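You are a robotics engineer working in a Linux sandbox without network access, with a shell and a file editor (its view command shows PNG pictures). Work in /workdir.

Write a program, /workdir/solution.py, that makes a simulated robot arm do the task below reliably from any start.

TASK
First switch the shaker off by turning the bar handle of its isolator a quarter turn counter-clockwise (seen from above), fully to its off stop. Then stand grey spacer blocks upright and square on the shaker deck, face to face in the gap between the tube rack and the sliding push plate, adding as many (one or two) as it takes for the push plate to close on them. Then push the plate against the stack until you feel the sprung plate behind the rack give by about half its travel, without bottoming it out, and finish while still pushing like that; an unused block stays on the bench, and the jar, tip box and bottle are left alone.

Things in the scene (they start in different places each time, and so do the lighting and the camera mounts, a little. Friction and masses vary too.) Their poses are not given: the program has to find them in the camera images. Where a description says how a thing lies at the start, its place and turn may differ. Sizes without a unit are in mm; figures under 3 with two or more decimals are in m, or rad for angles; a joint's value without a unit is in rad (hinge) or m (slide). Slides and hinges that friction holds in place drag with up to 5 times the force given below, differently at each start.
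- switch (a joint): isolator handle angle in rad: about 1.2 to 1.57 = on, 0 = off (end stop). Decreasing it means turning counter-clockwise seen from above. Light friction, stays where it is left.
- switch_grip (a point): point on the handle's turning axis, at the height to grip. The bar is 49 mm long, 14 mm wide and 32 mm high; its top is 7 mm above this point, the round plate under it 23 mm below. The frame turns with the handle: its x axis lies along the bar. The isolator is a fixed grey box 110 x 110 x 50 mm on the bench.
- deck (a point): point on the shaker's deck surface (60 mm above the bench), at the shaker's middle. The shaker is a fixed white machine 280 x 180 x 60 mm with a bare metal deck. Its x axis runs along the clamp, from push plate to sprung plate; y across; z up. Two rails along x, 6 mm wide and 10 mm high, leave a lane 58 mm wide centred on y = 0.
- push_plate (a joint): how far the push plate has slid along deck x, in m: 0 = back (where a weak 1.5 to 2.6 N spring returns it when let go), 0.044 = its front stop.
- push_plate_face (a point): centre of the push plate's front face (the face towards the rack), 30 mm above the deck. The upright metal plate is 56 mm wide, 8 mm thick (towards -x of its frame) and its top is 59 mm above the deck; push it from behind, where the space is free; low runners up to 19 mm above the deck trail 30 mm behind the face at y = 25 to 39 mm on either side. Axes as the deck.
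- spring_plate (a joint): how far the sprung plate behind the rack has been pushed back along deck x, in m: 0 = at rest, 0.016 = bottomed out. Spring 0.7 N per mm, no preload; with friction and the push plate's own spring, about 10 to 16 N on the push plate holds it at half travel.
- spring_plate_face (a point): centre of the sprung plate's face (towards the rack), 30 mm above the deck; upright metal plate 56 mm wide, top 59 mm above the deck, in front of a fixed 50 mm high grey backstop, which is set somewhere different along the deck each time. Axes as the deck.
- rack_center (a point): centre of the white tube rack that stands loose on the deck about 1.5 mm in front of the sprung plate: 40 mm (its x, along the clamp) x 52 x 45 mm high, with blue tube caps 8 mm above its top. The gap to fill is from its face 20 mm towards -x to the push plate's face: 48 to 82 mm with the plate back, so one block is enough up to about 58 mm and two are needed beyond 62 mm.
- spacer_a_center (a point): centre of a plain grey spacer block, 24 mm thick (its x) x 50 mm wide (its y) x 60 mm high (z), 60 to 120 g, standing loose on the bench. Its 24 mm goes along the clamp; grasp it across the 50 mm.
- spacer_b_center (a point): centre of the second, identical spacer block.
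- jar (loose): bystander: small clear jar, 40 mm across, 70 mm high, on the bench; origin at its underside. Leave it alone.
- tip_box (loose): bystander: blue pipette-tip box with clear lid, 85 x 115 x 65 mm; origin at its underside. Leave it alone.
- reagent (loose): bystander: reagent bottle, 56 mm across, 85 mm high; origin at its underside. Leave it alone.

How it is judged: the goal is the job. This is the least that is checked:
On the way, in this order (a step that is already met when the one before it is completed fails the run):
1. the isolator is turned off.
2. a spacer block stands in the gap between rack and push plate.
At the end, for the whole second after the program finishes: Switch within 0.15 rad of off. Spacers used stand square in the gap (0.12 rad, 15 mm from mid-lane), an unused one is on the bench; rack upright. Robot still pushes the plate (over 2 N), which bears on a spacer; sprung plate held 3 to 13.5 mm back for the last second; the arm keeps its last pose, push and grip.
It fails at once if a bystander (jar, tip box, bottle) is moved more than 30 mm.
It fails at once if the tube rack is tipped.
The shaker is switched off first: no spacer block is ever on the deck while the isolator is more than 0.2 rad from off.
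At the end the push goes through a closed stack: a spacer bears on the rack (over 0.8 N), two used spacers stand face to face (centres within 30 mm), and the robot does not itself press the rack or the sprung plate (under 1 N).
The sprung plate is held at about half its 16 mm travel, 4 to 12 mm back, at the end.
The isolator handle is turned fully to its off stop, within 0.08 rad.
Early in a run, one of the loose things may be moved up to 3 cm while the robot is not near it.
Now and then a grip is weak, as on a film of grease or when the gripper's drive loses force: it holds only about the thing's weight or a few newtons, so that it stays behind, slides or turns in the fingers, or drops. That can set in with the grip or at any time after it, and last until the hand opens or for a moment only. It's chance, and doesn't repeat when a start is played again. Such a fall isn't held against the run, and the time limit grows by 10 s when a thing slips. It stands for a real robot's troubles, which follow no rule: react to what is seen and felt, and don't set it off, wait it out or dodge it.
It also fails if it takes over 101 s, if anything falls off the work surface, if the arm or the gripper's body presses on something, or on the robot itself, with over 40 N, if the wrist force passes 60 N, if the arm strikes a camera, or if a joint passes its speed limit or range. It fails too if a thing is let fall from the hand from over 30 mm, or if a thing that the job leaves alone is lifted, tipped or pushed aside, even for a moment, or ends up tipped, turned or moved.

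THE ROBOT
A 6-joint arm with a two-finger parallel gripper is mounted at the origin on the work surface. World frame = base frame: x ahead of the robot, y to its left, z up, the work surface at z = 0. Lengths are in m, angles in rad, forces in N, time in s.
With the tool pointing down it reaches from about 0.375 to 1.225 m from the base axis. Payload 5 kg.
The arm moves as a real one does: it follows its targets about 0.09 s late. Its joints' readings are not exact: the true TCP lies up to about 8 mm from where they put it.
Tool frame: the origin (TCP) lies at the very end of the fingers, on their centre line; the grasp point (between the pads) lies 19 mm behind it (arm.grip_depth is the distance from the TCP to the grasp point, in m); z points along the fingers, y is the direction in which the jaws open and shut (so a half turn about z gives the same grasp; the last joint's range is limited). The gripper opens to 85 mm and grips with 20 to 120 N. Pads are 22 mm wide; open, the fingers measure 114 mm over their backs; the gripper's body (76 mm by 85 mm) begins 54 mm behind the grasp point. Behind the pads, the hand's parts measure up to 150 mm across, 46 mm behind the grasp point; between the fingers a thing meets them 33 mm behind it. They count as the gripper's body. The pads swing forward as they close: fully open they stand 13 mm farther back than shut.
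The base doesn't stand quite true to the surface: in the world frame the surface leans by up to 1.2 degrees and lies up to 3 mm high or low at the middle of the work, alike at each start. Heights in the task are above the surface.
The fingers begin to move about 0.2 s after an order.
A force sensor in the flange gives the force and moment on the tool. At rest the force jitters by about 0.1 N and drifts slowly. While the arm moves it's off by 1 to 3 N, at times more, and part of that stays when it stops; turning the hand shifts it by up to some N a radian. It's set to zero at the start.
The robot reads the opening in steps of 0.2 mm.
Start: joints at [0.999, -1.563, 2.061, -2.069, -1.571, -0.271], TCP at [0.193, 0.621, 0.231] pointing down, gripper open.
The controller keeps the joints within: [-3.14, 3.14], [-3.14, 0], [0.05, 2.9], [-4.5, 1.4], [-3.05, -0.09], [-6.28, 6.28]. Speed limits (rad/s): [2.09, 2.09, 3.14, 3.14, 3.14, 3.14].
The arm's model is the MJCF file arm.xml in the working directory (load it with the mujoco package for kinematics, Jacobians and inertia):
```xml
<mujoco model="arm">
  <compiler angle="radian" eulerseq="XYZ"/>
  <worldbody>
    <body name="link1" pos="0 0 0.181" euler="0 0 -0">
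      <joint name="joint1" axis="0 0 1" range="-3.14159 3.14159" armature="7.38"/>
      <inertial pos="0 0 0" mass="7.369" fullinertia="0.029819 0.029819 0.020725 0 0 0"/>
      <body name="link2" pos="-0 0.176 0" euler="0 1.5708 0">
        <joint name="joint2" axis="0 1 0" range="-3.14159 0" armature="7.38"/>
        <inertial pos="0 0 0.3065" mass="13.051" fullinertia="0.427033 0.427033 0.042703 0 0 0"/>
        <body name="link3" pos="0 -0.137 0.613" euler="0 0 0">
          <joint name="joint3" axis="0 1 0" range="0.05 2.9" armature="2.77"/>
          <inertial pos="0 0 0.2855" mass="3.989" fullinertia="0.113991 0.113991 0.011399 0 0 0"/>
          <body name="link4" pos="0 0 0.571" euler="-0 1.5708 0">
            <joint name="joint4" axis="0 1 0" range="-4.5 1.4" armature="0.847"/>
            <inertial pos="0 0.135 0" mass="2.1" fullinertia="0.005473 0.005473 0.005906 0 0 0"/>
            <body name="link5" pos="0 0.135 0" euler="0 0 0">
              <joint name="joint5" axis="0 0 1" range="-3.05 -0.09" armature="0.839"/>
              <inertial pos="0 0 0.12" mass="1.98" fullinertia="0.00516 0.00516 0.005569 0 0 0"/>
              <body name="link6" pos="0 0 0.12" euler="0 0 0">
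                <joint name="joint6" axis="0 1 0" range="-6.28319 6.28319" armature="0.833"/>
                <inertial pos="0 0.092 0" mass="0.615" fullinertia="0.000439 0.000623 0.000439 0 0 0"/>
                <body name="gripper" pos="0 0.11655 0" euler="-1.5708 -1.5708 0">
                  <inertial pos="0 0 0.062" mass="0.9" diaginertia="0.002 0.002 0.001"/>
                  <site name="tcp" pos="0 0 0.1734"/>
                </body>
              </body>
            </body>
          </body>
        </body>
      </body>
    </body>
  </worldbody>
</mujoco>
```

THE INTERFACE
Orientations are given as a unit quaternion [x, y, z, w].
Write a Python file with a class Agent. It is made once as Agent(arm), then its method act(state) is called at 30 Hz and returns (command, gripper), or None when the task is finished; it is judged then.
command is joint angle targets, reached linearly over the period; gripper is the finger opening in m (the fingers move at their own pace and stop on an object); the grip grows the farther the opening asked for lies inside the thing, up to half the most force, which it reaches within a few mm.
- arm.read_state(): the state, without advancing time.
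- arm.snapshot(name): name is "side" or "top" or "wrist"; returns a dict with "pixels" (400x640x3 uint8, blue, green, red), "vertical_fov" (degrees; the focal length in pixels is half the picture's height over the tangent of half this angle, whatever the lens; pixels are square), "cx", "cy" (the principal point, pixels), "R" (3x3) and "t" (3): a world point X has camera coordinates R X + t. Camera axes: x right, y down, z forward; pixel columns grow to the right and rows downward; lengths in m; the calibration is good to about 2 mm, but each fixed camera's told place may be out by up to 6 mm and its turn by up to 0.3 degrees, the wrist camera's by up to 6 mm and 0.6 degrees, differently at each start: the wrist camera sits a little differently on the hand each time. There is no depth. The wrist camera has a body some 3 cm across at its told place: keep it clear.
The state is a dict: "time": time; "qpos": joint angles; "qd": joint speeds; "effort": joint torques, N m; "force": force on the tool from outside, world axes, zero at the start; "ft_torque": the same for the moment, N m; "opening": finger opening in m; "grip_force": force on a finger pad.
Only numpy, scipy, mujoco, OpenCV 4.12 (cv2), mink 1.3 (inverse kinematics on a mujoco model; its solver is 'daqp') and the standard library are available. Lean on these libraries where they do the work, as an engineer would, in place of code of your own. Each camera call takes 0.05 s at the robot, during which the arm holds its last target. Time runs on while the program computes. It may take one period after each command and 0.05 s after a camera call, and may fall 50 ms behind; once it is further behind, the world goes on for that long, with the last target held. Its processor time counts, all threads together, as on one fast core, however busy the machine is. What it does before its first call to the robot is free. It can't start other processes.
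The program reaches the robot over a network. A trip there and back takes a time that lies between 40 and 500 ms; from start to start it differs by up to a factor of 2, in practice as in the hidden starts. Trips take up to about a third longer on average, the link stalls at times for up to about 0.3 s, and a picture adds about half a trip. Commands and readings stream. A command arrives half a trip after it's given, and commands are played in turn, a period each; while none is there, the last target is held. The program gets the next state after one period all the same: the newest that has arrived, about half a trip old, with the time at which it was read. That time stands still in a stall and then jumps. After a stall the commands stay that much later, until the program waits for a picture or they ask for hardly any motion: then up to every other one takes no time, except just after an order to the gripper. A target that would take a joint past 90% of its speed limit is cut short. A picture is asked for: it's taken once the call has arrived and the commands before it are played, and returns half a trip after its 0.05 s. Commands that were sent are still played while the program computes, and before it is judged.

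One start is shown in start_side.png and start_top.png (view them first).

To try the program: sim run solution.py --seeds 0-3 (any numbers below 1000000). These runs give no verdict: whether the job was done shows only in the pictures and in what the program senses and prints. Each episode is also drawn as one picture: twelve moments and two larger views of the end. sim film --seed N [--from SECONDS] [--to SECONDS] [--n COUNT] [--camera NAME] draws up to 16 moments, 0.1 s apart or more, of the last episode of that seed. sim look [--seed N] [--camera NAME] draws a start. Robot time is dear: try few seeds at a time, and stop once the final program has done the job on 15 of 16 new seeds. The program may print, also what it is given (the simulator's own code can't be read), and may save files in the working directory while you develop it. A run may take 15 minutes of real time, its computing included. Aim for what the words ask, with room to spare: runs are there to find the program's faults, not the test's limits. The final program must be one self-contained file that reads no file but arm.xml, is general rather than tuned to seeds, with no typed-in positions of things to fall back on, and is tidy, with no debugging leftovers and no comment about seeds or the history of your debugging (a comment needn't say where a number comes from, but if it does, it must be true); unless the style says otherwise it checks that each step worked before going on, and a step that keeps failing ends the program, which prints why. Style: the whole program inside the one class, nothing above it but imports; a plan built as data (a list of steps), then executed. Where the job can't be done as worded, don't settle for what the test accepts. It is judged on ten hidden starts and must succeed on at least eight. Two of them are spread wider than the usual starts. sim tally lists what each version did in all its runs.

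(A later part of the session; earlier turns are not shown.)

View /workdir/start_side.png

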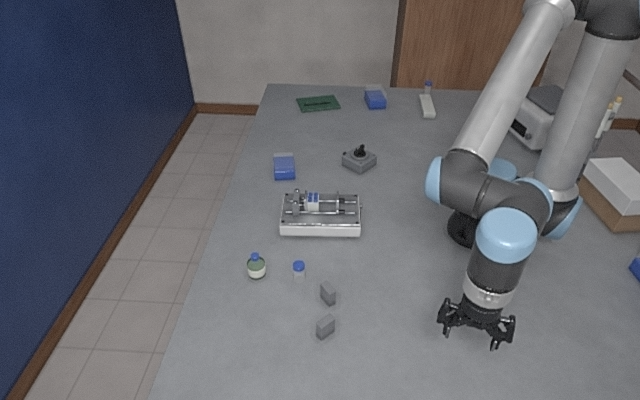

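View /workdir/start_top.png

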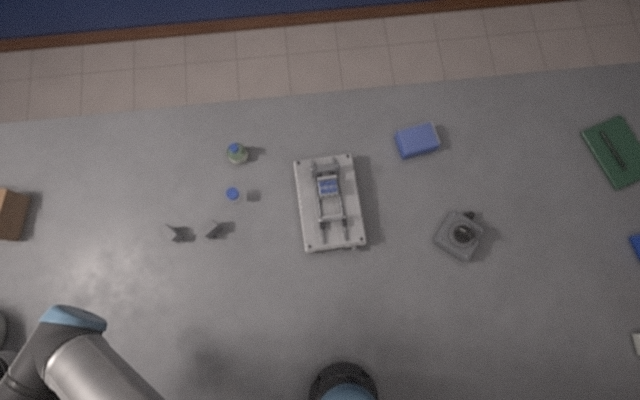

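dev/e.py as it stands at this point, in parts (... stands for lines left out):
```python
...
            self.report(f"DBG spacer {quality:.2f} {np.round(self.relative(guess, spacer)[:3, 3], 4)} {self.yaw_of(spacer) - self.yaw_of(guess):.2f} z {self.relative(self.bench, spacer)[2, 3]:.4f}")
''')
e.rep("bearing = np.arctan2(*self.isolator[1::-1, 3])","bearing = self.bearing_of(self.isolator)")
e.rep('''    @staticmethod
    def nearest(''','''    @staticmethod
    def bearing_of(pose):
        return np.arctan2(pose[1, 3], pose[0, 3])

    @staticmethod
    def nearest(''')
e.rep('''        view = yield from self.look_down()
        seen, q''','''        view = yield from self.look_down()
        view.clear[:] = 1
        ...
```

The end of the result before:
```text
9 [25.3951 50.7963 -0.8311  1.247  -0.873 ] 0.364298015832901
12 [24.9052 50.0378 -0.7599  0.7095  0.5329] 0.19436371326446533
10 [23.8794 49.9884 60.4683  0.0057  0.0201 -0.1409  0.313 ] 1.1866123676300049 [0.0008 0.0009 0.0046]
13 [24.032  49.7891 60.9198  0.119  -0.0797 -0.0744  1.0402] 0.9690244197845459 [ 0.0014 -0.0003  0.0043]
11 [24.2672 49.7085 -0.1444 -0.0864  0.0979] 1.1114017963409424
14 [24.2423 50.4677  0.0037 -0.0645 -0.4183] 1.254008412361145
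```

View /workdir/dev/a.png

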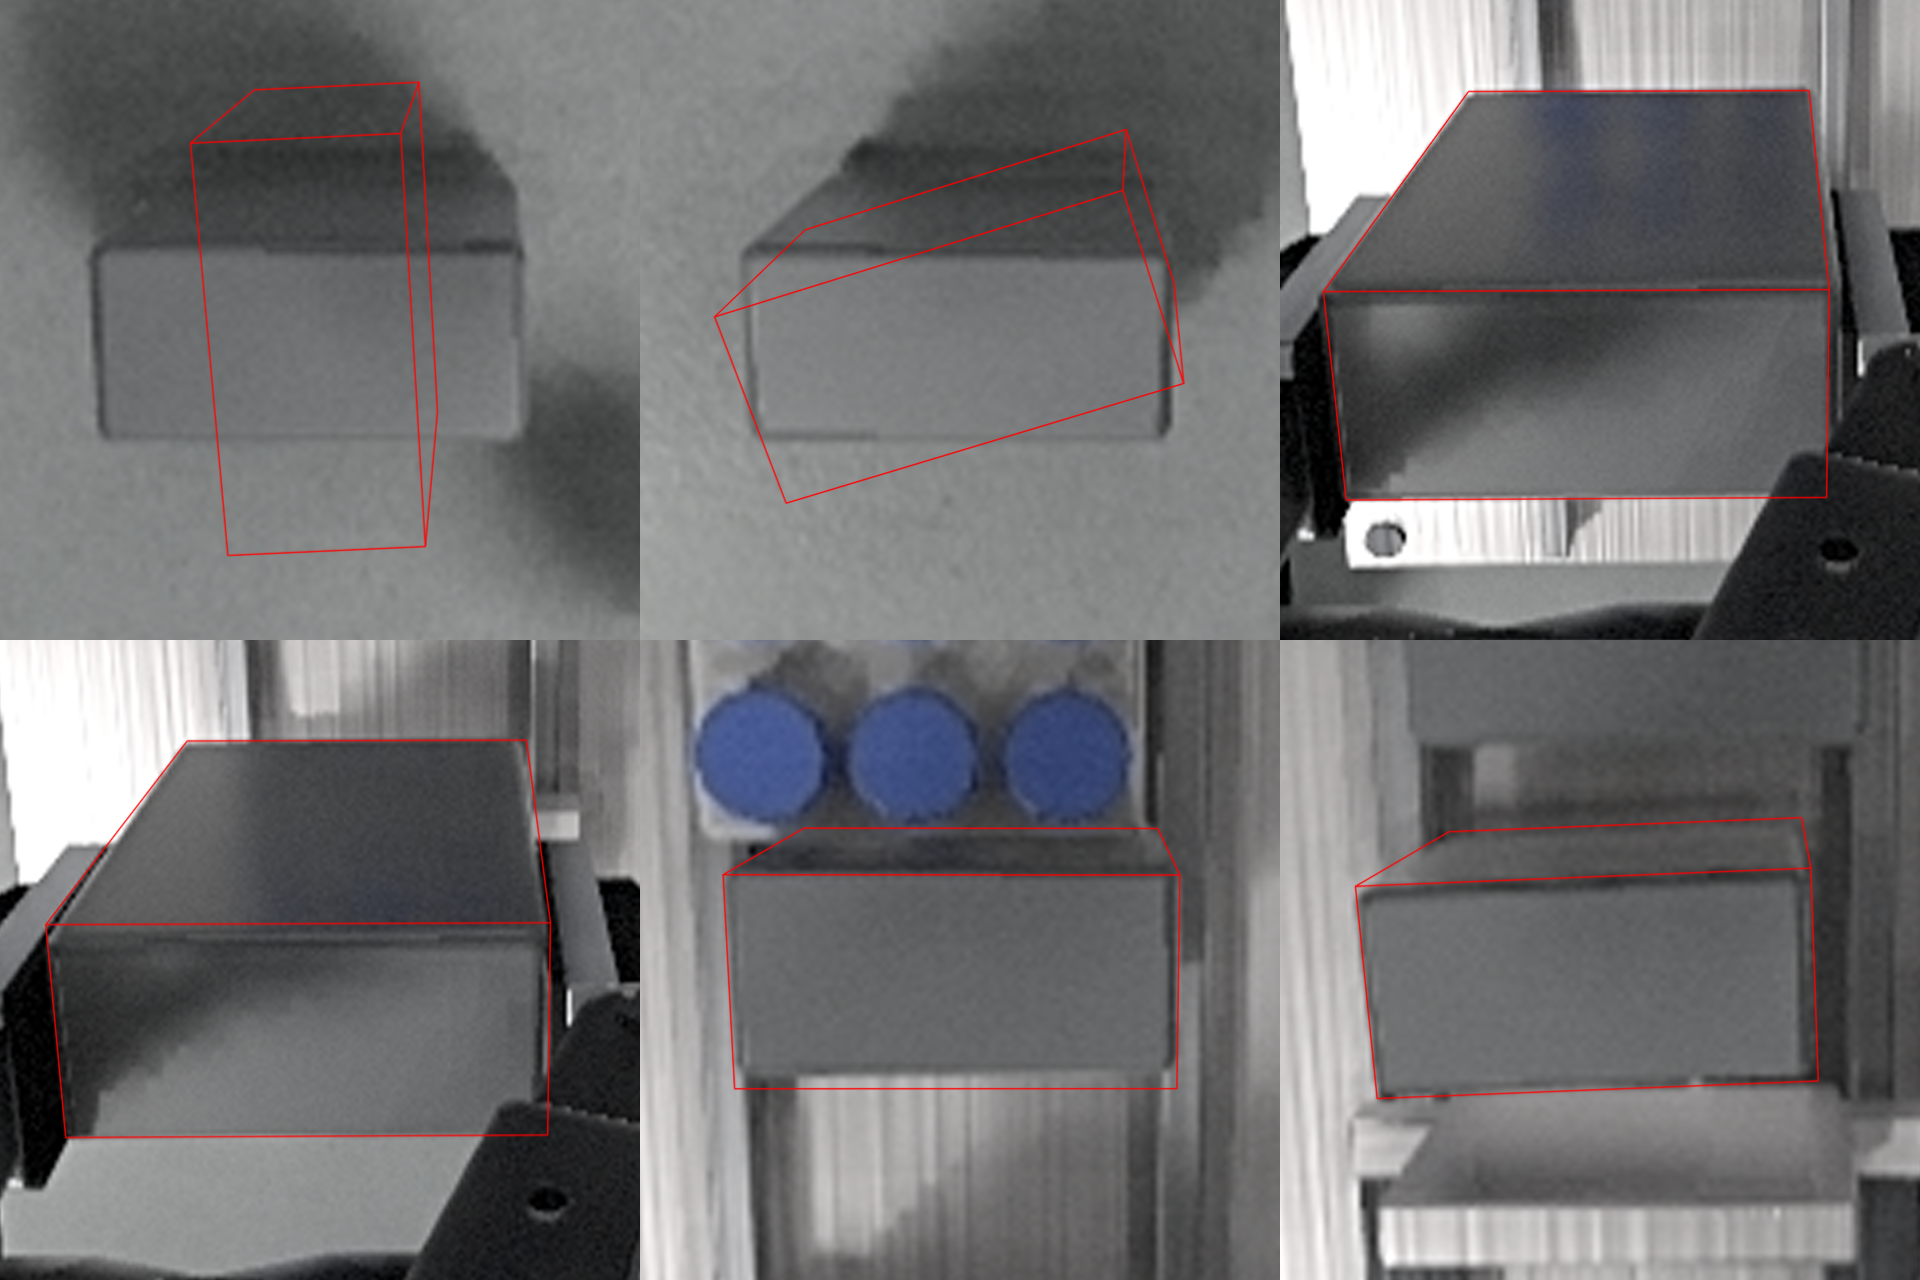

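```bash
cd /workdir; cat > dev/t9.py <<'E'
from hh import *
A,V,D=load_run(0)
np.set_printoptions(precision=2,linewidth=200)
for i in (9,12,11,14):
    j,E,p,q,T=max([f for f in D['fits'] if f[0]==i],key=lambda f:f[3]);w=V[i]
    top=E[:,:2].reshape(-1,3);top=A.apply(p,np.unique(top[top[:,2]>.029].round(5),axis=0));uv=A.project(w,top);c=uv.mean(0);u,v=c.round().astype(int);print(i,q,uv.round(1).tolist())
    G=A.gradients(w,False);g=w.pixels.mean(2)
    for vv in (uv[:,1].min(),uv[:,1].max()):
        vv=int(round(vv));print(' row',vv,g[vv-5:vv+6,u-5:u+5].mean(1).round(),G[vv-5:vv+6,u-5:u+5,1].mean(1))
    for uu in (uv[:,0].min(),uv[:,0].max()):
        uu=int(round(uu));print(' col',uu,g[v-3:v+3,uu-5:uu+6].mean(0).round(),G[v-3:v+3,uu-5:uu+6,0].mean(0))
E
python dev/t9.py
```

```text
9 0.8635495 [[323.7, 172.3], [322.9, 204.1], [254.3, 170.8], [255.4, 202.8]]
 row 171 [ 70.  70.  70.  65.  73.  72.  94. 104. 105. 105. 105.] [-0.27 -0.76 -1.1  -0.59  0.23  1.33  1.72  0.48 -0.66 -0.89 -0.67]
 row 204 [118. 118. 121. 112. 123. 127. 127. 128. 126. 127. 128.] [ 0.13 -0.3  -0.93  0.09  1.37  0.68 -0.27 -0.58 -0.42 -0.02  0.21]
 col 254 [130. 132. 132. 136.  82.  77. 110. 109. 110. 107. 108.] [ 0.5   0.6  -0.09 -1.61 -1.46  0.72  1.5   0.48 -0.24 -0.32 -0.13]
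 col 324 [115. 117. 117. 119. 116. 106. 117. 118. 113. 115. 117.] [ 0.18  0.34  0.3  -0.3  -0.89 -0.02  0.77  0.09 -0.15  0.25  0.19]
12 1.0510448 [[321.0, 201.3], [253.1, 201.2], [321.2, 169.2], [251.2, 169.0]]
 row 169 [ 72.  71.  72.  73.  75.  70.  94. 113. 115. 114. 114.] [-0.59 -0.59 -0.45 -0.69 -0.64  0.83  1.93  0.96 -0.43 -0.89 -0.66]
 row 201 [127. 128. 129. 127. 120. 130. 138. 135. 134. 135. 136.] [ 0.15  0.02 -0.6  -1.05  0.25  1.55  0.64 -0.55 -0.49 -0.    0.13]
 col 251 [140. 142. 141. 138. 137. 141. 135. 102. 137. 133. 133.] [ 0.36  0.2   0.01  0.26  0.38 -0.65 -1.63  0.08  1.56  0.53 -0.3 ]
 col 321 [119. 117. 119. 119. 120. 115.  79.  68. 133. 133. 129.] [ 0.18  0.35  0.43  0.3  -0.38 -1.47 -1.09  1.11  1.75  0.31 -0.5 ]
11 1.0549002 [[333.8, 182.6], [260.1, 182.6], [334.3, 147.0], [258.2, 147.0]]
 row 147 [53. 56. 56. 50. 54. 82. 96. 95. 93. 94. 92.] [-0.41 -0.16 -0.7  -0.15  1.46  1.78  0.45 -0.65 -0.8  -0.58 -0.32]
 row 183 [103.  97. 117. 161. 170. 168. 167. 166. 165. 165. 164.] [-0.81  0.37  1.79  1.42 -0.05 -0.77 -0.68 -0.39 -0.14 -0.04 -0.06]
 col 258 [169. 141. 142. 136. 146. 155. 150. 101. 111. 107. 106.] [-0.97 -0.93  0.05  0.91  1.27  0.21 -1.61 -1.31  0.28  0.59  0.47]
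 col 334 [103. 104. 105.  96.  56. 121. 118. 122. 123. 101. 114.] [ 0.36  0.09 -0.95 -1.44  0.59  1.86  0.67 -0.27 -0.76 -0.49 -0.16]
14 1.2061079 [[325.9, 185.3], [252.4, 188.2], [324.6, 149.8], [248.8, 152.9]]
 row 150 [86. 84. 79. 80. 82. 81. 69. 57. 63. 89. 99.] [ 0.42 -0.64 -0.37  0.24 -0.02 -0.96 -1.42 -0.4   1.29  1.61  0.46]
 row 188 [108. 111. 100. 105. 135. 144. 141. 139. 138. 134. 131.] [-0.5  -1.05 -0.35  1.41  1.67  0.32 -0.59 -0.63 -0.49 -0.29  0.02]
 col 249 [194. 178. 196. 192. 189. 189. 159.  98. 121. 112. 111.] [-0.54  0.33  0.92  0.72  0.4  -0.78 -1.96 -0.83  0.74  0.66  0.46]
 col 326 [106. 107.  64.  71.  61.  49.  49.  48.  49.  47.  66.] [ 0.2  -1.67 -1.38 -0.15 -0.79 -0.71  0.05  0.01  0.14  1.38  1.77]
```

```bash
cd /workdir; cat > dev/e.py <<'E'
from ed import Ed
e=Ed()
e.sub("    def add_spacer","    def hand(self, joints",'''    def add_spacer(self):
        """Fetch a spacer and stand it in the gap, by way of the bench if it cannot be held square."""
        if not self.loose:
            yield from self.find_spacers()
        for _ in range(3):
            spacer = yield from self.inspect(self.loose.pop(0))
            held = yield from self.pick(spacer)
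            if self.is_square(held):
                held = yield from self.carry(self.next_slot(), held)
            if self.is_square(held):
                yield from self.set_down(self.next_slot(), held)
                yield from self.check_gap()
                return
            self.report("the spacer is not square in the hand: setting it on the bench to grip it anew")
            spot = self.free_spot(held)
            held = yield from self.carry(spot, held)
            yield from self.set_down(spot, held)
            self.loose.insert(0, spot)
        raise self.Fault("could not get a square grip on the spacer")

    def find_spacers(self):
        """Search the bench from high up, beginning on the shaker's side away from the isolator."""
        bearing, radius = self.bearing_of(self.deck), np.hypot(*self.deck[:2, 3])
        away = np.sign(bearing - self.bearing_of(self.isolator))
        self.opening = self.OPEN
        for angle in bearing + away * np.array([0.55, 0.0, -0.55]):
            point = np.array([radius * np.cos(angle), radius * np.sin(angle), 0])
            yield from self.travel(self.on_bench(point, 0.38, angle))
            wrist, side = (yield from self.look_down()), self.look("side")
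            self.note_bystanders(wrist)
            found = self.spot_spacers(wrist)
            for pose, quality in self.spot_spacers(side):
                same = [entry for entry in found if self.distance(entry[0], pose) < 0.04]
                if same:
                    same[0][1] += quality
                else:
                    found.append([pose, quality - 0.2])
            self.report(f"DBG found {[(p[:2, 3].round(3).tolist(), round(float(q), 2)) for p, q in found]}")
            found = [pose for pose, quality in sorted(found, key=lambda entry: -entry[1])
                     if quality > 0.6 and all(self.distance(pose, wrong) > 0.03 for wrong in self.mistaken)]
            if found:
                self.loose = found[:2 - len(self.stack)]
                self.loose = sorted(self.loose, key=lambda pose: -min(self.choose_grip(pose).room, 0.015))
                return
        raise self.Fault("no spacer in sight")

    def note_bystanders(self, view):
        """The bottle, the jar and the tip box are told apart by the width of their blue tops."""
        for point, width in self.blue_patches(view, 0.075):
            if self.shaker_distance(point) > 0.015:
                self.report(f"DBG blue {point.round(3)} {width:.3f}")
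                radius, top = (0.028, 0.085) if width < 0.040 else (0.021, 0.070) if width < 0.06 else (0.07, 0.065)
                pose = self.on_bench(point)
                self.bystanders = [old for old in self.bystanders if self.distance(old[0], pose) > 0.035]
                self.bystanders.append((pose, (0, 0), radius, top))

    def inspect(self, guess):
        """Hover over a spacer and measure its pose."""
        self.opening = self.OPEN
        for _ in range(3):
            yaw = self.nearest(self.yaw_of(self.upright_twin(guess)), self.yaw_of(self.deck) + 0.2, np.pi)
            height = self.height_of(guess) + 0.095
            if self.shaker_distance(guess[:3, 3]) < 0.02:
                height = max(height, self.TRAVEL_HEIGHT)
            centred = self.on_bench(guess[:3, 3], height, yaw)
            yield from self.travel(centred @ self.frame(-0.02))
            view = yield from self.look_down()
            found = self.spot_spacers(view, near=guess, radius=0.20 if self.fallen else 0.06)
            if not found or found[0][1] < 0.55:
                self.mistaken.append(guess)
                raise self.Fault("no spacer where one was expected")
            guess, quality = self.fit_resting([view], found[0][0])
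            self.report(f"DBG spacer {[round(float(q), 2) for _, q in found]} {quality:.2f} {np.round(self.relative(centred, guess)[:3, 3], 4)} z {self.height_of(guess):.4f}")
            if self.distance(guess, centred) < 0.02 and self.height_of(guess) > height - 0.14:
                break
        self.loose = [other for other in self.loose if self.distance(other, guess) > 0.03]
        return guess

    def upright_twin(self, spacer):
        """Upright pose at a spacer's centre, with y along its width, or its thickness if that is more level."""
        axes = self.relative(self.bench, spacer)[:3, :2]
        across = axes[:, 1] if abs(axes[2, 1]) < 0.7 else axes[:, 0]
        yaw = np.arctan2(-across[0], across[1]) + self.yaw_of(self.bench)
        return self.on_bench(spacer[:3, 3], self.height_of(spacer), yaw)

    def choose_grip(self, spacer):
        """The most useful grip on a spacer that has room for the hand, or else the roomiest."""
        twin = self.upright_twin(spacer)
        half = np.abs(self.relative(twin, spacer)[:3, :3]) @ self.SPACER / 2
        if abs(self.relative(twin, spacer)[2, 2]) > 0.7:
            ways = [(turn, 0.0, 0.0, depth) for turn in (0, np.pi / 2) for depth in (self.GRIP_DEPTH, 0.019)]
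        else:   # lying: a hand that leans over one end can turn it upright
            ways = [(0, lean, 0.004 * np.sign(lean), min(2 * half[2] - 0.011, 0.025)) for lean in (-0.75, 0.75)]
            ways.append((0, 0.0, 0.0, min(2 * half[2] - 0.008, 0.025)))
        grips = []
        for turn, lean, along, depth in ways:
            yaw = self.yaw_of(twin) + turn
            turn += self.nearest(yaw, self.yaw_of(self.deck) + 0.2, np.pi) - yaw
            hand = twin @ self.frame(rz=turn) @ self.frame(along, 0, half[2] - depth, ry=lean)
            width = self.SPACER[np.abs(self.relative(hand, spacer)[1, :3]).argmax()]
            room = self.clearance(hand[None], width + self.FINGER_PLAY, spacer)[0]
            grips.append(SimpleNamespace(hand=hand, width=width, room=room))
        return next((grip for grip in grips if grip.room > 0.003), max(grips, key=lambda grip: grip.room))

    def pick(self, spacer):
        """Grip a spacer; returns its pose in the hand."""
        grip = self.choose_grip(spacer)
        self.report(f"DBG grip room {grip.room:.4f} width {grip.width}")
        self.require(grip.room > -0.002, "no room for the hand round this spacer")
        self.opening = grip.width + self.FINGER_PLAY
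        over = self.raised(grip.hand, self.height_of(spacer) + 0.05)
        if self.relative(self.hand(), grip.hand)[0, 0] < 0.9:
            yield from self.move(self.raised(grip.hand, self.TRAVEL_HEIGHT + 0.02))
        yield from self.move(over, speed=0.3)
        blocked = yield from self.move(grip.hand, speed=0.07, limit=10.0)
        if blocked or not (yield from self.close_on(grip.width, squeeze=0.008)):
            yield from self.let_go(grip.width)
            self.loose.insert(0, spacer)
            raise self.Fault("could not grip the spacer")
        self.held_width = grip.width
        twins = self.relative(grip.hand, spacer) @ self.symmetries
        return twins[(2 * twins[:, 2, 2] + twins[:, 1, 1]).argmax()]

    def is_square(self, held):
        return held[1, 1] > 0.9 and held[2, 2] > np.cos(0.12)

    def carry(self, place, held):
        """Bring the held spacer over a place; returns its pose in the hand as seen there."""
        goal = place @ np.linalg.inv(held)
        height = self.height_of(goal) - self.height_of(place) + self.CARRY_HEIGHT
        self.last_held = self.state["qpos"]
        yield from self.move(self.raised(self.hand(), height), self.raised(goal, height), speed=0.5)
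        view = yield from self.look_down(mask=False)
        x, z, turn = self.grid(np.arange(-0.004, 0.005, 0.002), np.arange(-0.030, 0.006, 0.0015),
                               np.arange(-1.0, 1.01, 0.04))
        pad = self.frame(z=0.015)
        poses = view.hand @ pad @ self.frame(x, 0, z, ry=turn) @ np.linalg.inv(pad) @ held
        fits = [self.fit([view], self.spacer_edges, guess, xy=0.0015, z=0.003, tilt=0.03, samples=200, coarse=0)
                for guess in (view.hand @ held, self.best_of([view], self.spacer_edges, poses))]
        seen, quality = max(fits, key=lambda entry: entry[1])
        self.report(f"DBG held {fits[0][1]:.2f} {quality:.2f} {np.round(self.relative(view.hand @ held, seen)[:3, 3], 4)} {self.relative(view.hand @ held, seen)[0, 2]:.3f} op {self.state['opening']:.4f} gf {self.state['grip_force']:.1f}")
        if not self.gripping() or quality < 0.5:
            self.held_width, self.fallen, self.opening = None, True, self.OPEN
            self.loose.insert(0, self.on_bench(self.hand(self.last_held)[:3, 3], 0.12, self.yaw_of(self.hand())))
            raise self.Fault("the spacer slipped out of the fingers")
        return self.relative(view.hand, seen)

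    def gripping(self):
        return self.held_width is not None and abs(self.state["opening"] - self.held_width) < 0.003

    def set_down(self, place, held):
        """Lower the held spacer onto a place until it is felt to touch, and let go."""
        level = self.relative(self.frame(), held)
        hand = place @ np.linalg.inv(level)
        height = self.height_of(hand)
        yield from self.move(self.raised(hand, self.height_of(self.hand())), speed=0.1)
        blocked = yield from self.move(self.raised(hand, height + 0.003), speed=0.09, limit=8.0)
        if not blocked:
            yield from self.touch_down(0.006)
        self.report(f"DBG down {blocked} {self.height_of(self.hand()) - height:.4f} op {self.state['opening']:.4f} gf {self.state['grip_force']:.1f}")
        yield from self.let_go(self.held_width)

    def let_go(self, width):
        self.held_width = None
        yield from self.open_to(width + self.FINGER_PLAY)
        yield from self.move(self.raised(self.hand(), self.height_of(self.hand()) + 0.05), speed=0.25)
        self.opening = self.OPEN

    def next_slot(self):
        """Pose of the next spacer in the gap, with the free length shared out round it."""
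        front = self.rack_x - self.RACK_HALF
        if self.stack:
            front = self.relative(self.deck, self.stack[-1])[0, 3] - self.SPACER[0] / 2
        to_come = self.spacers_needed - len(self.stack)
        room = (front - self.plate_x - to_come * self.SPACER[0]) / 2
        if to_come > 1:
            room = np.clip(room / 2, 0.003, 0.006)
        return self.deck @ self.frame(front - room - self.SPACER[0] / 2, 0, self.SPACER[2] / 2)

    def check_gap(self):
        """See that the spacer just released stands square in the lane, and add it to the stack."""
        slot = self.next_slot()
        yield from self.move(slot @ self.frame(-0.035, 0.01, 0.085))
        view = yield from self.look_down()
        spacer, quality = self.fit([view], self.spacer_top_edges, slot, xy=(0.008, 0.005), z=0.001, yaw=0.15,
                                   samples=1500, coarse=0)
        offset = self.relative(slot, spacer)
        self.report(f"DBG placed {quality:.2f} {np.round(offset[:3, 3], 4)} {self.yaw_of(offset):.3f}")
        if quality < 0.6 or abs(self.yaw_of(offset)) > 0.15:
            self.fallen = True
            self.loose.insert(0, slot)
            raise self.Fault("the spacer does not stand square in the gap")
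        self.stack.append(spacer)

    def free_spot(self, held):
        """A place on the bench near the hand where the held spacer can be put, upright if possible."""
        posture = np.eye(4) if held[2, 2] > 0.5 else self.frame(0, 0, 0, *Rotation.from_matrix(held[:3, :3]).as_rotvec())
        half = np.abs(posture[2, :3]) @ self.SPACER / 2
        x, y, yaw = self.grid(np.arange(-0.3, 0.3, 0.03), np.arange(-0.45, 0.45, 0.03), np.arange(-np.pi, np.pi, 0.4))
        spots = self.bench @ self.frame(x, y, half, rz=yaw) @ posture
        hands = spots @ np.linalg.inv(held)
        room = np.minimum(self.clearance(hands, self.OPEN, bench=False), self.gap_to_things(spots[:, :3, 3]) - 0.05)
        merit = (np.minimum(room, 0.04) - 0.05 * np.linalg.norm(spots[:, :2, 3] - self.hand()[:2, 3], axis=1)
                 - 0.003 * np.abs(self.yaw_of(hands.T.swapaxes(0, 1)) - self.yaw_of(self.hand())))
        usable = (self.reachable(spots[:, :3, 3], -0.06) & (hands[:, 0, 0] > -0.2)
                  & np.any([self.distance(spots, station) < 0.15 for station in self.stations], axis=0))
        return spots[np.where(usable, merit, -1).argmax()]

    def obstacles(self, but=None):
        """What stands on the bench, as (pose, half sides, corner radius, height)."""
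        lane_end = self.rack_x - self.RACK_HALF
        things = [(self.deck, self.DECK_SIZE / 2, 0, self.DECK_HEIGHT),
                  (self.deck @ self.frame(self.plate_x - 0.004), (0.004, 0.028), 0, 0.119),
                  (self.deck @ self.frame(self.plate_x - 0.015), (0.015, 0.039), 0, 0.079),
                  (self.deck @ self.frame(lane_end + 0.025), (0.025, 0.028), 0, 0.119),
                  (self.deck @ self.frame(lane_end + 0.085), (0.02, 0.05), 0, 0.118),
                  (self.isolator, (0.055, 0.055), 0, self.BAR_TOP)]
        things += [(self.deck @ self.frame(0, y), (0.12, 0.003), 0, 0.070) for y in (-0.032, 0.032)]
        for spacer in self.stack + [other for other in self.loose if other is not but]:
            twin = self.upright_twin(spacer)
            half = np.abs(self.relative(twin, spacer)[:3, :3]) @ self.SPACER / 2
            things.append((twin, half[:2], 0, self.height_of(spacer) + half[2]))
        return things + self.bystanders

    def gap_to_things(self, points, but=None):
        heights = self.apply(np.linalg.inv(self.bench), points)[..., 2]
        gaps = []
        for pose, half, radius, top in self.obstacles(but):
            outside = np.abs(self.apply(np.linalg.inv(pose), points)[..., :2]) - half
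            beside = np.linalg.norm(np.maximum(outside, 0), axis=-1) + np.minimum(outside.max(-1), 0) - radius
            gaps.append(np.maximum(beside, heights - top))
        return np.min(gaps, axis=0)

    def clearance(self, hands, opening, but=None, bench=True):
        """Least gap between the hand, taken as a set of balls, and the things round it."""
        pad = opening / 2 + 0.004
        balls = [(x, side * y, z, radius) for side in (-1, 1) for x, y, z, radius in (
            (-0.007, pad, 0.008, 0.004), (0.007, pad, 0.008, 0.004), (0, pad + 0.003, 0.022, 0.009),
            (0, pad + 0.006, 0.042, 0.013), (0, 0.055, 0.075, 0.020))]
        balls += [(0, 0, 0.110, 0.048), (0, 0, 0.170, 0.050), (0, 0, 0.290, 0.090), (*self.mount[:3, 3], 0.025)]
        balls = np.array(balls)
        centres = np.einsum("bij,nj->bni", hands[:, :3, :3], balls[:, :3]) + hands[:, None, :3, 3]
        room = (self.gap_to_things(centres, but) - balls[:, 3]).min(1)
        return np.where(self.reachable(centres[:, -2], 0.02), room, -1.0)

    def spot_spacers(self, view, near=None, radius=np.inf):
        """[pose, quality] of what looks like a loose spacer, best first.

        Every straight line in the picture is tried as an edge of a spacer's upper face.
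        Once one has been dropped, it may also lie on its side, or on the deck.
        """
        grey = cv2.log(view.pixels.astype(np.float32).mean(2) + 20)
        detail = np.clip(128 + 500 * (grey - cv2.GaussianBlur(grey, (0, 0), 4)) * view.clear, 0, 255)
        lines = cv2.createLineSegmentDetector().detect(detail.astype(np.uint8))[0]
        if lines is None:
            return []
        rests = [(0.0, self.postures[0])]
        if self.fallen and view.name == "wrist":
            rests = itertools.product((0.0, self.DECK_HEIGHT, self.DECK_HEIGHT + 0.010), self.postures)
        poses = np.concatenate([self.spacer_guesses(view, lines, *rest) for rest in rests])
        if near is not None:
            poses = poses[self.distance(poses, near) < radius]
        scores = self.score([view], self.spacer_edges, poses) if len(poses) else np.zeros(1)
        found = []
        while len(found) < 6 and scores.max() > 0.25:
            best = poses[scores.argmax()]
            scores[np.linalg.norm(poses[:, :3, 3] - best[:3, 3], axis=1) < 0.008] = 0
            found.append(self.fit_resting([view], best))
        found.sort(key=lambda entry: -entry[1])
        return [[pose, quality] for i, (pose, quality) in enumerate(found)
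                if all(self.distance(pose, other) > 0.05 for other, _ in found[:i])]

    def spacer_guesses(self, view, lines, floor, posture):
        length, width, height = np.abs(posture[:3, :3] @ self.SPACER)
        ends = self.back_project(view, lines.reshape(-1, 2), floor + height)
        start, end = self.apply(np.linalg.inv(self.bench), ends).reshape(-1, 2, 3).transpose(1, 0, 2)
        middle, span = (start + end) / 2, end - start
        seen = np.linalg.norm(span, axis=1)
        on_line = self.frame(middle[:, 0], middle[:, 1], floor + height / 2, rz=np.arctan2(span[:, 1], span[:, 0]))
        poses = []
        for along, across, turn in ((length, width, 0), (width, length, np.pi / 2)):
            i, side, slide = self.grid(np.flatnonzero((seen > 0.4 * along) & (seen < 1.25 * along)),
                                       (-0.5, 0.5), np.linspace(-0.5, 0.5, 7))
            shift = self.frame(slide * np.maximum(np.abs(along - seen[i]), 0.004), side * across, rz=turn)
            poses.append(self.bench @ on_line[i] @ shift @ posture)
        poses = np.concatenate(poses)
        centres = poses[:, :3, 3]
        possible = self.reachable(centres, 0.06) & ((self.shaker_distance(centres) < 0) == (floor > 0))
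        return poses[possible & (self.gap_to_things(centres, loose=False) > 0.007)]

    def fit_resting(self, views, spacer):
        """Refine the pose of a spacer that rests on one of its faces."""
        level = self.on_bench(spacer[:3, 3], self.height_of(spacer))
        posture = self.relative(level, spacer)
        pose, quality = self.fit(views, self.spacer_edges @ posture[:3, :3].T, level,
                                 xy=0.002, z=0.0005, yaw=0.06, samples=200, rounds=5, coarse=0)
        return pose @ posture, quality

    # ------------------------------------------------------------------- clamp

    def press_clamp(self):
        """Push the plate until the sprung plate is felt, and seen, to have given half its travel."""
        def hand(travel, height=0.036):
            return self.deck @ self.frame(self.plate_x - self.PLATE_THICKNESS - self.PAD_HALF + travel, 0, height)

        def travel_now():
            return self.relative(hand(0), self.hand(self.state["qpos"]))[0, 3]

        def push_now():
            return -self.state["force"] @ self.deck[:3, 0]

        closed = self.rack_x - self.RACK_HALF - self.plate_x - len(self.stack) * self.SPACER[0] + self.RACK_PLAY
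        longest = self.PLATE_TRAVEL - 0.0005
        if self.height_of(self.hand()) < self.height_of(hand(0, 0.06)):
            yield from self.move(hand(-0.008), speed=0.05)
        self.opening = 0.0
        yield from self.move(hand(-0.008, 0.085))
        yield from self.open_to(0.0)
        self.require(not (yield from self.move(hand(-0.008), speed=0.1, limit=10.0)), "no room behind the push plate")
        yield from self.settle()
        idle = yield from self.average(push_now)

        jammed = yield from self.move(hand(closed - 0.006), speed=0.025, limit=15.0)
        self.require(not jammed, "the plate jams before the stack has closed")
        felt = []
        for travel in np.arange(closed - 0.006, min(closed + 0.006, longest), 0.005 / self.RATE):
            self.require(push_now() - idle < self.MOST_PUSH, "the stack does not give")
            self.joints = self.solve(hand(travel), self.joints)
            yield
            felt.append((travel_now(), push_now()))
        for _ in self.settle():
            yield
            felt.append((travel_now(), push_now()))
        onset = self.spring_onset(*np.array(felt).T)
        self.report(f"DBG closed {closed:.4f} onset {onset:.4f}")
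        self.require(abs(onset - closed) < 0.004, "the sprung plate is not felt where the stack should close")

        travel = onset + self.HALF_TRAVEL
        for _ in range(2):
            travel = min(travel, longest)
            yield from self.move(hand(travel), speed=0.008)
            view = yield from self.look_down()
            rack, quality = self.sight_rack(view, self.deck, self.rack_x + np.arange(-0.004, 0.020, 0.001))
            given = self.relative(self.deck, rack)[0, 3] - self.rack_x - self.RACK_PLAY
            push = (yield from self.average(push_now)) - idle
            self.report(f"pushing with {push:.1f} N; the sprung plate has given {(travel - onset) * 1e3:.1f} mm "
                        f"by feel and {given * 1e3:.1f} mm by sight {quality:.2f}")
            if quality < 0.4 or abs(given - self.HALF_TRAVEL) < 0.002:
                break
            travel += np.clip(self.HALF_TRAVEL - given, -0.003, 0.003)
        self.require(4.0 < push < self.MOST_PUSH, "the push is not that of a half-pressed spring")
        self.require(quality < 0.4 or abs(given - self.HALF_TRAVEL) < 0.0035, "the rack has not moved as far as felt")

    def spring_onset(self, travel, push):
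        """Travel at which a steady drag turns into the spring's ramp, with any friction that joins it."""
        def misfit(onset):
            drag = push - self.SPRING_RATE * np.maximum(travel - onset, 0)
            stages = np.c_[np.ones(len(travel)), travel > onset - self.RACK_PLAY, travel > onset]
            return lsq_linear(stages, drag, bounds=([-np.inf, 0, 0], np.inf), method="bvls").cost

        return min(np.arange(travel.min(), travel.max(), 0.0002), key=misfit)

    # ------------------------------------------------------------------ motion

''')
e.rep("import least_squares","import least_squares, lsq_linear")
e.rep("        level = self.relative(self.frame(), held)\n        hand = place @ np.linalg.inv(level)","        hand = place @ np.linalg.inv(held)")
e.rep("    def obstacles(self, but=None):","    def obstacles(self, spacers):")
e.rep("self.stack + [other for other in self.loose if other is not but]:","self.stack + list(spacers):")
e.rep("def gap_to_things(self, points, but=None):","def gap_to_things(self, points, spacers=()):")
e.rep("self.obstacles(but)","self.obstacles(spacers)")
e.rep("def clearance(self, hands, opening, but=None, bench=True):","def clearance(self, hands, opening, spacers):")
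e.rep("self.gap_to_things(centres, but)","self.gap_to_things(centres, spacers)")
e.rep("self.gap_to_things(centres, loose=False)","self.gap_to_things(centres)")
e.rep("width + self.FINGER_PLAY, spacer)[0]","width + self.FINGER_PLAY, others)[0]")
e.rep("        grips = []\n","        others = [other for other in self.loose if other is not spacer]\n        grips = []\n")
e.sub("        x, y, yaw = self.grid(np.arange(-0.3, 0.3, 0.03)","    def obstacles",'''        x, y, yaw = self.grid(*[np.arange(-0.15, 0.16, 0.03)] * 2, np.arange(-1.75, 1.8, 0.35))
        spots = self.searched @ self.frame(x, y, half, rz=yaw - self.yaw_of(self.searched)) @ posture
        room = np.minimum(self.clearance(spots @ np.linalg.inv(held), self.OPEN, self.loose),
                          self.gap_to_things(spots[:, :3, 3], self.loose) - 0.05)
        merit = (np.minimum(room, 0.03) - 0.03 * self.distance(spots, self.hand())
                 - 0.002 * np.abs(yaw - self.yaw_of(self.hand())))
        return spots[np.where(self.reachable(spots[:, :3, 3], -0.06), merit, -1).argmax()]

''')
e.rep("            self.note_bystanders(wrist)\n","            self.note_bystanders(wrist)\n            if self.searched is None:\n                self.searched = self.on_bench(point)\n")
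e.rep("        self.loose = []                         # spacers on the bench\n","""        self.searched = None                    # middle of the stretch of bench that is known best
        self.loose = []                         # spacers outside the stack
        self.mistaken = []                      # places where a closer look showed none
        self.fallen = False                     # whether one has been dropped
        self.held_width = self.last_held = None
""")
e.rep("# (position, radius)","# as in obstacles()")
e.rep("            self.joints = np.array(state[\"qpos\"])\n        try:","            self.joints = np.array(state[\"qpos\"])\n        if self.gripping():\n            self.last_held = state[\"qpos\"]\n        try:")
e.rep("        self.last_held = self.state[\"qpos\"]\n        yield from self.move(self.raised","        yield from self.move(self.raised")
e.rep("    CARRY_HEIGHT = 0.135            # of a carried spacer's underside","    CARRY_HEIGHT = 0.172            # of a carried spacer's centre\n    FINGER_PLAY = 0.014             # by which the fingers open wider than a spacer")
e.rep("    HALF_TRAVEL = 0.008\n","    HALF_TRAVEL = 0.008\n    MOST_PUSH = 24.0\n")
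e.rep("        self.spacer_edges = self.box(self.SPACER)\n","        self.spacer_edges = self.box(self.SPACER - 0.0005)      # its edges are bevelled\n        self.spacer_top_edges = self.rectangle(*self.SPACER[:2] - 0.0005, (0, 0, self.SPACER[2] / 2))\n")
e.rep("        self.held_edges = self.spacer_edges\n","        self.symmetries = self.frame(0, 0, 0, *np.pi * np.eye(4)[:3])\n")
e.rep("def move(self, *goals, speed=0.7, turn_rate=2.2):","def move(self, *goals, speed=0.7, turn_rate=2.2, limit=np.inf):")
e.rep('''round the corners."""
''','''round the corners.

        Stops if the force on the hand changes by more than the limit, and returns whether it did.
        """
''')
e.rep('''        for now in np.linspace(0, duration, int(np.ceil((len(path) - 1) * stretch)) + 1)[1:]:
            self.joints = np.array([np.interp(now, clock, angles) for angles in path.T])
            yield
''','''        if limit < np.inf:
            yield from self.settle()
        rest = np.array(self.state["force"])
        for now in np.linspace(0, duration, int(np.ceil((len(path) - 1) * stretch)) + 1)[1:]:
            if np.linalg.norm(self.state["force"] - rest) > limit:
                yield from self.back_off()
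                return True
            self.joints = np.array([np.interp(now, clock, angles) for angles in path.T])
            yield
        return False

    def back_off(self):
        """Return to where the arm was last read to be."""
        for self.joints in np.linspace(self.joints, self.state["qpos"], 4)[1:]:
            yield
        yield from self.settle()
''')
e.sub("    def feel_down","    def hold(",'''    def touch_down(self, depth):
        """Creep down until pushed back, never far ahead of the readings, however late they come."""
        yield from self.settle()
        rest = yield from self.average(lambda: self.state["force"][2])
        start = self.hand()
        height = self.height_of(start)
        for _ in range(4 * self.RATE):
            reached = self.height_of(self.hand(self.state["qpos"]))
            if self.state["force"][2] - rest > 2.5 or reached < self.height_of(start) - depth:
                break
            height = min(height, max(height - 0.0002, reached - 0.0009))
            self.joints = self.solve(self.raised(start, height), self.joints)
            yield
        self.joints = self.solve(self.raised(start, reached), self.joints)

    def average(self, reading, periods=4):
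        total = 0.0
        for _ in range(periods):
            yield
            total += reading()
        return total / periods

''')
e.sub("    def close_on","    # ---------------------------------------------------------------- geometry",'''    def close_on(self, width, squeeze):
        """Close on a thing of this width; returns whether it is then felt firmly between the fingers."""
        self.opening = width - squeeze
        resting = 0
        for _ in range(2 * self.RATE):
            yield
            resting += self.state["opening"] < width + 0.002
            if resting > 5:
                break
        self.report(f"DBG closed on {self.state['opening']:.4f} {self.state['grip_force']:.1f}")
        return self.state["grip_force"] > 10 and abs(self.state["opening"] - width) < 0.003

''')
e.rep("touched = yield from self.feel_down(hand(yaw), speed=0.04, limit=12.0)","touched = yield from self.move(hand(yaw), speed=0.06, limit=12.0)")
e.rep('''    def look_down(self):''','''    def look_down(self, mask=True):''')
e.rep("        self.mask_fingers(view)\n","        if mask:\n            self.mask_fingers(view)\n")
e.rep('''    @staticmethod
    def grid(''','''    @staticmethod
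    def distance(poses, other):
        """Horizontal distance between poses."""
        return np.linalg.norm(poses[..., :2, 3] - other[:2, 3], axis=-1)

    @staticmethod
    def grid(''')
e.rep("run=self.add_spacer, tries=4","run=self.add_spacer, tries=5")
e.rep("        self.dbg = errors(best.x)\n","")
e.rep("        self.dbg2 = sorted(round(float(q), 2) for _, q in fits)[-3:]\n","")
e.save()
E
python dev/e.py; bash dev/run.sh 1-4
```

```text
seed 1: ran (113.88 s, 1.38 s of it while the program computed)
  peaks (forces smoothed over 0.04 s; joint_speed as a share of its limit): {'wrist_N': 13.16, 'joint_speed': 0.74}
  printed:
    [  4.8 s] the gap is 59.5 mm and takes 2 spacer(s)
    [  4.8 s] survey the shaker: done
    [  9.7 s] DBG closed on 0.0130 45.8
    [ 14.4 s] the handle is -0.003 rad from off
    [ 14.4 s] switch the isolator off: done
    [ 16.6 s] DBG blue [0.716 0.318 0.082] 0.031
    [ 16.6 s] DBG blue [0.496 0.369 0.076] 0.037
    [ 16.6 s] DBG blue [ 0.664 -0.179  0.083] 0.020
    [ 16.6 s] DBG found [([0.444, 0.299], 1.6), ([0.658, 0.241], 1.88), ([0.544, 0.357], 0.46), ([0.719, 0.118], 0.71), ([0.723, 0.058], 0.65)]
    [ 18.5 s] DBG spacer [0.83] 0.83 [-0.0012  0.0028 -0.0945] z 0.0297
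    [ 18.5 s] DBG grip room 0.0238 width 0.05
    [ 21.1 s] DBG closed on 0.0489 64.2
    [ 23.2 s] DBG held 0.42 0.77 [ 0.0009 -0.0022 -0.0296] -0.172 op 0.0419 gf 0.0
    [ 23.2 s] stand the first spacer in the gap: the spacer slipped out of the fingers
    [ 24.5 s] DBG spacer [0.78, 0.75, 0.64] 0.78 [-0.0078 -0.1589 -0.1415] z 0.0735
    [ 25.6 s] DBG spacer [0.84, 0.84] 0.85 [ 0.0117 -0.0082 -0.0826] z 0.0859
    [ 25.6 s] DBG grip room -0.0148 width 0.024
    [ 25.6 s] stand the first spacer in the gap: no room for the hand round this spacer
    [ 27.3 s] DBG spacer [1.1] 1.10 [-0.0008 -0.0008 -0.0958] z 0.0296
    [ 27.3 s] DBG grip room 0.0122 width 0.05
    [ 29.9 s] DBG closed on 0.0492 63.1
    [ 31.9 s] DBG held 0.44 0.80 [ 0.0001 -0.0022 -0.0307] -0.173 op 0.0419 gf 0.0
    [ 31.9 s] stand the first spacer in the gap: the spacer slipped out of the fingers
    [ 33.3 s] DBG spacer [0.99, 0.62] 1.00 [ 0.0006  0.0022 -0.1862] z 0.0288
    [ 34.7 s] DBG spacer [1.09] 1.09 [-0.0014 -0.0021 -0.0931] z 0.0306
    [ 34.7 s] DBG grip room 0.0114 width 0.05
    [ 37.3 s] DBG closed on 0.0489 63.3
    [ 39.2 s] DBG held 1.02 1.14 [-0.0023 -0.0004 -0.0229] 0.431 op 0.0489 gf 62.7
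    [ 39.2 s] the spacer is not square in the hand: setting it on the bench to grip it anew
    [ 40.6 s] DBG held 0.86 0.95 [ 0.0013 -0.0017 -0.0106] -0.002 op 0.0489 gf 62.6
    [ 45.5 s] DBG down False -0.0031 op 0.0489 gf 62.6
    [ 47.3 s] DBG spacer [1.0, 0.67] 1.00 [-0.0377 -0.0074 -0.1133] z 0.0117
    [ 48.1 s] DBG spacer [0.96, 0.61] 0.97 [-0.0026  0.0004 -0.0957] z 0.0110
    [ 48.1 s] DBG grip room 0.0329 width 0.05
    [ 51.9 s] DBG closed on 0.0487 61.9
    [ 51.9 s] the spacer is not square in the hand: setting it on the bench to grip it anew
    [ 54.2 s] DBG held 1.07 1.12 [ 0.0179  0.0011 -0.004 ] -0.489 op 0.0487 gf 61.9
    [ 59.5 s] DBG down False -0.0030 op 0.0487 gf 61.8
    [ 61.2 s] DBG spacer [0.99] 1.03 [ 0.0118  0.0087 -0.1142] z 0.0108
    [ 61.2 s] DBG grip room 0.0272 width 0.05
    [ 65.0 s] DBG closed on 0.0487 60.9
    [ 65.0 s] the spacer is not square in the hand: setting it on the bench to grip it anew
    [ 67.5 s] DBG held 1.08 1.09 [ 0.0003 -0.0001  0.0021] 0.022 op 0.0487 gf 62.0
    [ 71.8 s] DBG down False 0.0003 op 0.0487 gf 62.3
    [ 72.6 s] stand the first spacer in the gap: could not get a square grip on the spacer
    [ 73.9 s] DBG spacer [0.88, 0.57] 0.88 [-0.0002 -0.0004 -0.0959] z 0.0291
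    [ 73.9 s] DBG grip room 0.0195 width 0.05
    [ 76.6 s] DBG closed on 0.0492 63.4
    [ 78.3 s] DBG held 1.00 1.13 [-0.0023 -0.0004 -0.0236] 0.407 op 0.0492 gf 62.9
    [ 78.3 s] the spacer is not square in the hand: setting it on the bench to grip it anew
    [ 79.7 s] DBG held 0.80 0.83 [-0.0014  0.0004 -0.0087] 0.081 op 0.0492 gf 62.8
    [ 85.0 s] DBG down False -0.0031 op 0.0492 gf 62.8
    [ 86.9 s] DBG spacer [0.99, 0.71] 1.03 [-0.0318  0.0043 -0.1143] z 0.0107
    [ 87.8 s] DBG spacer [0.92, 0.67] 0.96 [-0.0025 -0.0002 -0.0951] z 0.0106
    [ 87.8 s] DBG grip room 0.0207 width 0.05
    [ 91.6 s] DBG closed on 0.0487 62.1
    [ 91.6 s] the spacer is not square in the hand: setting it on the bench to grip it anew
    [ 94.2 s] DBG held 0.99 1.01 [ 0.0244  0.0012 -0.0158] -0.490 op 0.0487 gf 62.0
    [ 99.3 s] DBG down False -0.0030 op 0.0487 gf 61.9
    [101.0 s] DBG spacer [1.0, 0.87] 1.01 [ 0.0108 -0.0026 -0.1139] z 0.0111
    [101.0 s] DBG grip room 0.0393 width 0.05
    [104.9 s] DBG closed on 0.0487 61.5
    [104.9 s] the spacer is not square in the hand: setting it on the bench to grip it anew
    [107.3 s] DBG held 1.02 1.02 [-0.0004 -0.0004  0.0015] -0.005 op 0.0487 gf 62.0
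    [111.7 s] DBG down False -0.0000 op 0.0487 gf 62.4
    [112.5 s] stand the first spacer in the gap: could not get a square grip on the spacer
    [112.5 s] giving up: could not stand the first spacer in the gap in 5 tries
seed 2: ran (57.77 s, 0.92 s of it while the program computed)
  peaks (forces smoothed over 0.04 s; joint_speed as a share of its limit): {'wrist_N': 13.24, 'joint_speed': 0.73}
  printed:
    [  5.0 s] the gap is 68.4 mm and takes 2 spacer(s)
    [  5.0 s] survey the shaker: done
    [ 10.2 s] DBG closed on 0.0130 45.9
    [ 15.2 s] the handle is -0.005 rad from off
    [ 15.2 s] switch the isolator off: done
    [ 17.8 s] DBG blue [0.723 0.265 0.082] 0.030
    [ 17.8 s] DBG blue [0.595 0.322 0.078] 0.037
    [ 17.8 s] DBG blue [ 0.631 -0.209  0.085] 0.078
    [ 17.8 s] DBG found [([0.536, 0.268], 2.02), ([0.443, 0.396], 1.87), ([0.603, 0.069], 0.5), ([0.463, -0.253], 0.5), ([0.456, -0.317], 0.47), ([0.674, -0.295], 0.47)]
    [ 19.6 s] DBG spacer [0.94] 0.94 [-0.0013  0.0012 -0.0962] z 0.0295
    [ 19.6 s] DBG grip room 0.0678 width 0.05
    [ 22.3 s] DBG closed on 0.0492 62.9
    [ 24.8 s] DBG held 0.99 1.01 [-0.0058 -0.0019 -0.0268] 0.489 op 0.0494 gf 37.2
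    [ 24.8 s] the spacer is not square in the hand: setting it on the bench to grip it anew
    [ 26.2 s] DBG held 1.11 1.11 [ 0.0004 -0.0004  0.0016] -0.024 op 0.0494 gf 37.2
    [ 31.6 s] DBG down False -0.0030 op 0.0494 gf 37.2
    [ 33.4 s] DBG spacer [0.68] 0.69 [-0.0217 -0.0051 -0.0935] z 0.0315
    [ 33.4 s] DBG grip room 0.0421 width 0.05
    [ 37.6 s] DBG closed on 0.0419 0.0
    [ 38.7 s] stand the first spacer in the gap: could not grip the spacer
    [ 39.6 s] DBG spacer [0.85] 0.86 [ 0.0092  0.0083 -0.0954] z 0.0311
    [ 39.6 s] DBG grip room 0.0350 width 0.05
    [ 42.2 s] DBG closed on 0.0419 0.0
    [ 43.1 s] stand the first spacer in the gap: could not grip the spacer
    [ 44.1 s] DBG spacer [0.88] 0.88 [ 0.0009  0.0014 -0.0956] z 0.0305
    [ 44.1 s] DBG grip room 0.0341 width 0.05
    [ 46.7 s] DBG closed on 0.0419 0.0
    [ 47.6 s] stand the first spacer in the gap: could not grip the spacer
    [ 48.5 s] DBG spacer [0.82] 0.82 [ 0.0005 -0.     -0.0944] z 0.0311
    [ 48.5 s] DBG grip room 0.0345 width 0.05
    [ 51.1 s] DBG closed on 0.0419 0.0
    [ 52.0 s] stand the first spacer in the gap: could not grip the spacer
    [ 52.8 s] DBG spacer [0.84] 0.84 [-0.0002  0.0001 -0.0954] z 0.0307
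    [ 52.8 s] DBG grip room 0.0343 width 0.05
    [ 55.4 s] DBG closed on 0.0419 0.0
    [ 56.2 s] stand the first spacer in the gap: could not grip the spacer
    [ 56.2 s] giving up: could not stand the first spacer in the gap in 5 tries
seed 3: ran (50.18 s, 0.72 s of it while the program computed)
  peaks (forces smoothed over 0.04 s; joint_speed as a share of its limit): {'wrist_N': 12.87, 'joint_speed': 0.73}
  printed:
    [  5.1 s] the gap is 52.7 mm and takes 1 spacer(s)
    [  5.1 s] survey the shaker: done
    [ 10.3 s] DBG closed on 0.0130 46.6
    [ 15.4 s] the handle is -0.002 rad from off
    [ 15.4 s] switch the isolator off: done
    [ 18.0 s] DBG blue [0.678 0.227 0.08 ] 0.028
    [ 18.0 s] DBG blue [0.608 0.272 0.078] 0.036
    [ 18.0 s] DBG blue [ 0.669 -0.188  0.085] 0.068
    [ 18.0 s] DBG found [([0.418, 0.48], 2.31), ([0.345, 0.356], 1.96), ([0.636, 0.073], 0.48), ([0.438, -0.19], 0.34)]
    [ 20.4 s] DBG spacer [1.08] 1.08 [-0.0022  0.0001 -0.0965] z 0.0292
    [ 20.4 s] DBG grip room 0.0473 width 0.05
    [ 23.1 s] DBG closed on 0.0492 63.8
    [ 26.0 s] DBG held 0.54 0.60 [ 0.0176  0.0001 -0.0226] -0.789 op 0.0419 gf 0.0
    [ 26.0 s] stand the first spacer in the gap: the spacer slipped out of the fingers
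    [ 27.9 s] DBG spacer [0.94, 0.68] 0.95 [ 1.50e-03  1.00e-04 -1.84e-01] z 0.0310
    [ 29.1 s] DBG spacer [1.22, 0.96] 1.22 [-0.0006 -0.0005 -0.0962] z 0.0298
    [ 29.1 s] DBG grip room 0.0473 width 0.05
    [ 31.9 s] DBG closed on 0.0492 63.9
    [ 34.7 s] DBG held 0.97 0.99 [-0.0002 -0.0003  0.0015] 0.021 op 0.0492 gf 63.1
    [ 38.8 s] DBG down False -0.0024 op 0.0492 gf 63.4
    [ 40.5 s] DBG placed 0.89 [0.0028 0.0011 0.0011] -0.022
    [ 40.5 s] stand the first spacer in the gap: done
    [ 47.8 s] DBG closed 0.0302 onset 0.0294
    [ 48.8 s] pushing with 9.4 N; the sprung plate has given 8.0 mm by feel and 6.8 mm by sight 0.97
    [ 48.8 s] press the clamp: done
seed 4: ran (56.67 s, 0.65 s of it while the program computed)
  peaks (forces smoothed over 0.04 s; joint_speed as a share of its limit): {'wrist_N': 13.17, 'joint_speed': 0.73}
  printed:
    [  5.0 s] the gap is 69.3 mm and takes 2 spacer(s)
    [  5.0 s] survey the shaker: done
    [ 10.3 s] DBG closed on 0.0130 45.9
    [ 19.0 s] the handle is -0.001 rad from off
    [ 19.0 s] switch the isolator off: done
    [ 21.1 s] DBG blue [0.697 0.252 0.082] 0.028
    [ 21.1 s] DBG blue [0.603 0.307 0.079] 0.036
    [ 21.1 s] DBG blue [ 0.676 -0.189  0.085] 0.060
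    [ 21.1 s] DBG found [([0.397, 0.385], 2.17), ([0.569, 0.397], 1.93), ([0.523, 0.126], 0.53), ([0.66, -0.27], 0.45)]
    [ 23.0 s] DBG spacer [0.77] 0.77 [-0.003  -0.0011 -0.0954] z 0.0299
    [ 23.0 s] DBG grip room 0.0962 width 0.05
    [ 25.7 s] DBG closed on 0.0492 63.2
    [ 28.2 s] DBG held 0.95 0.95 [-0.0015  0.0014 -0.0038] -0.025 op 0.0492 gf 62.5
    [ 32.2 s] DBG down False -0.0032 op 0.0492 gf 62.5
    [ 34.2 s] DBG placed 0.96 [ 0.0022 -0.0015 -0.0006] -0.009
    [ 34.2 s] stand the first spacer in the gap: done
    [ 36.1 s] DBG spacer [0.74] 0.74 [-0.0047 -0.0034 -0.0945] z 0.0306
    [ 36.1 s] DBG grip room 0.0255 width 0.05
    [ 38.9 s] DBG closed on 0.0489 64.3
    [ 41.3 s] DBG held 0.91 0.91 [-0.0011 -0.0005 -0.0012] 0.015 op 0.0489 gf 63.8
    [ 45.1 s] DBG down False -0.0020 op 0.0489 gf 64.5
    [ 46.8 s] DBG placed 1.00 [0.0019 0.0011 0.0008] -0.027
    [ 46.8 s] stand the second spacer in the gap: done
    [ 53.4 s] DBG closed 0.0228 onset 0.0208
    [ 54.1 s] pushing with 8.4 N; the sprung plate has given 8.0 mm by feel and 5.6 mm by sight 0.82
    [ 55.3 s] pushing with 10.3 N; the sprung plate has given 10.4 mm by feel and 7.9 mm by sight 0.82
    [ 55.3 s] press the clamp: done
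seed 1 drawn, picture: /workdir/pics/film_16_1.png
seed 2 drawn, picture: /workdir/pics/film_16_2.png
seed 3 drawn, picture: /workdir/pics/film_16_3.png
seed 4 drawn, picture: /workdir/pics/film_16_4.png
4 run
```

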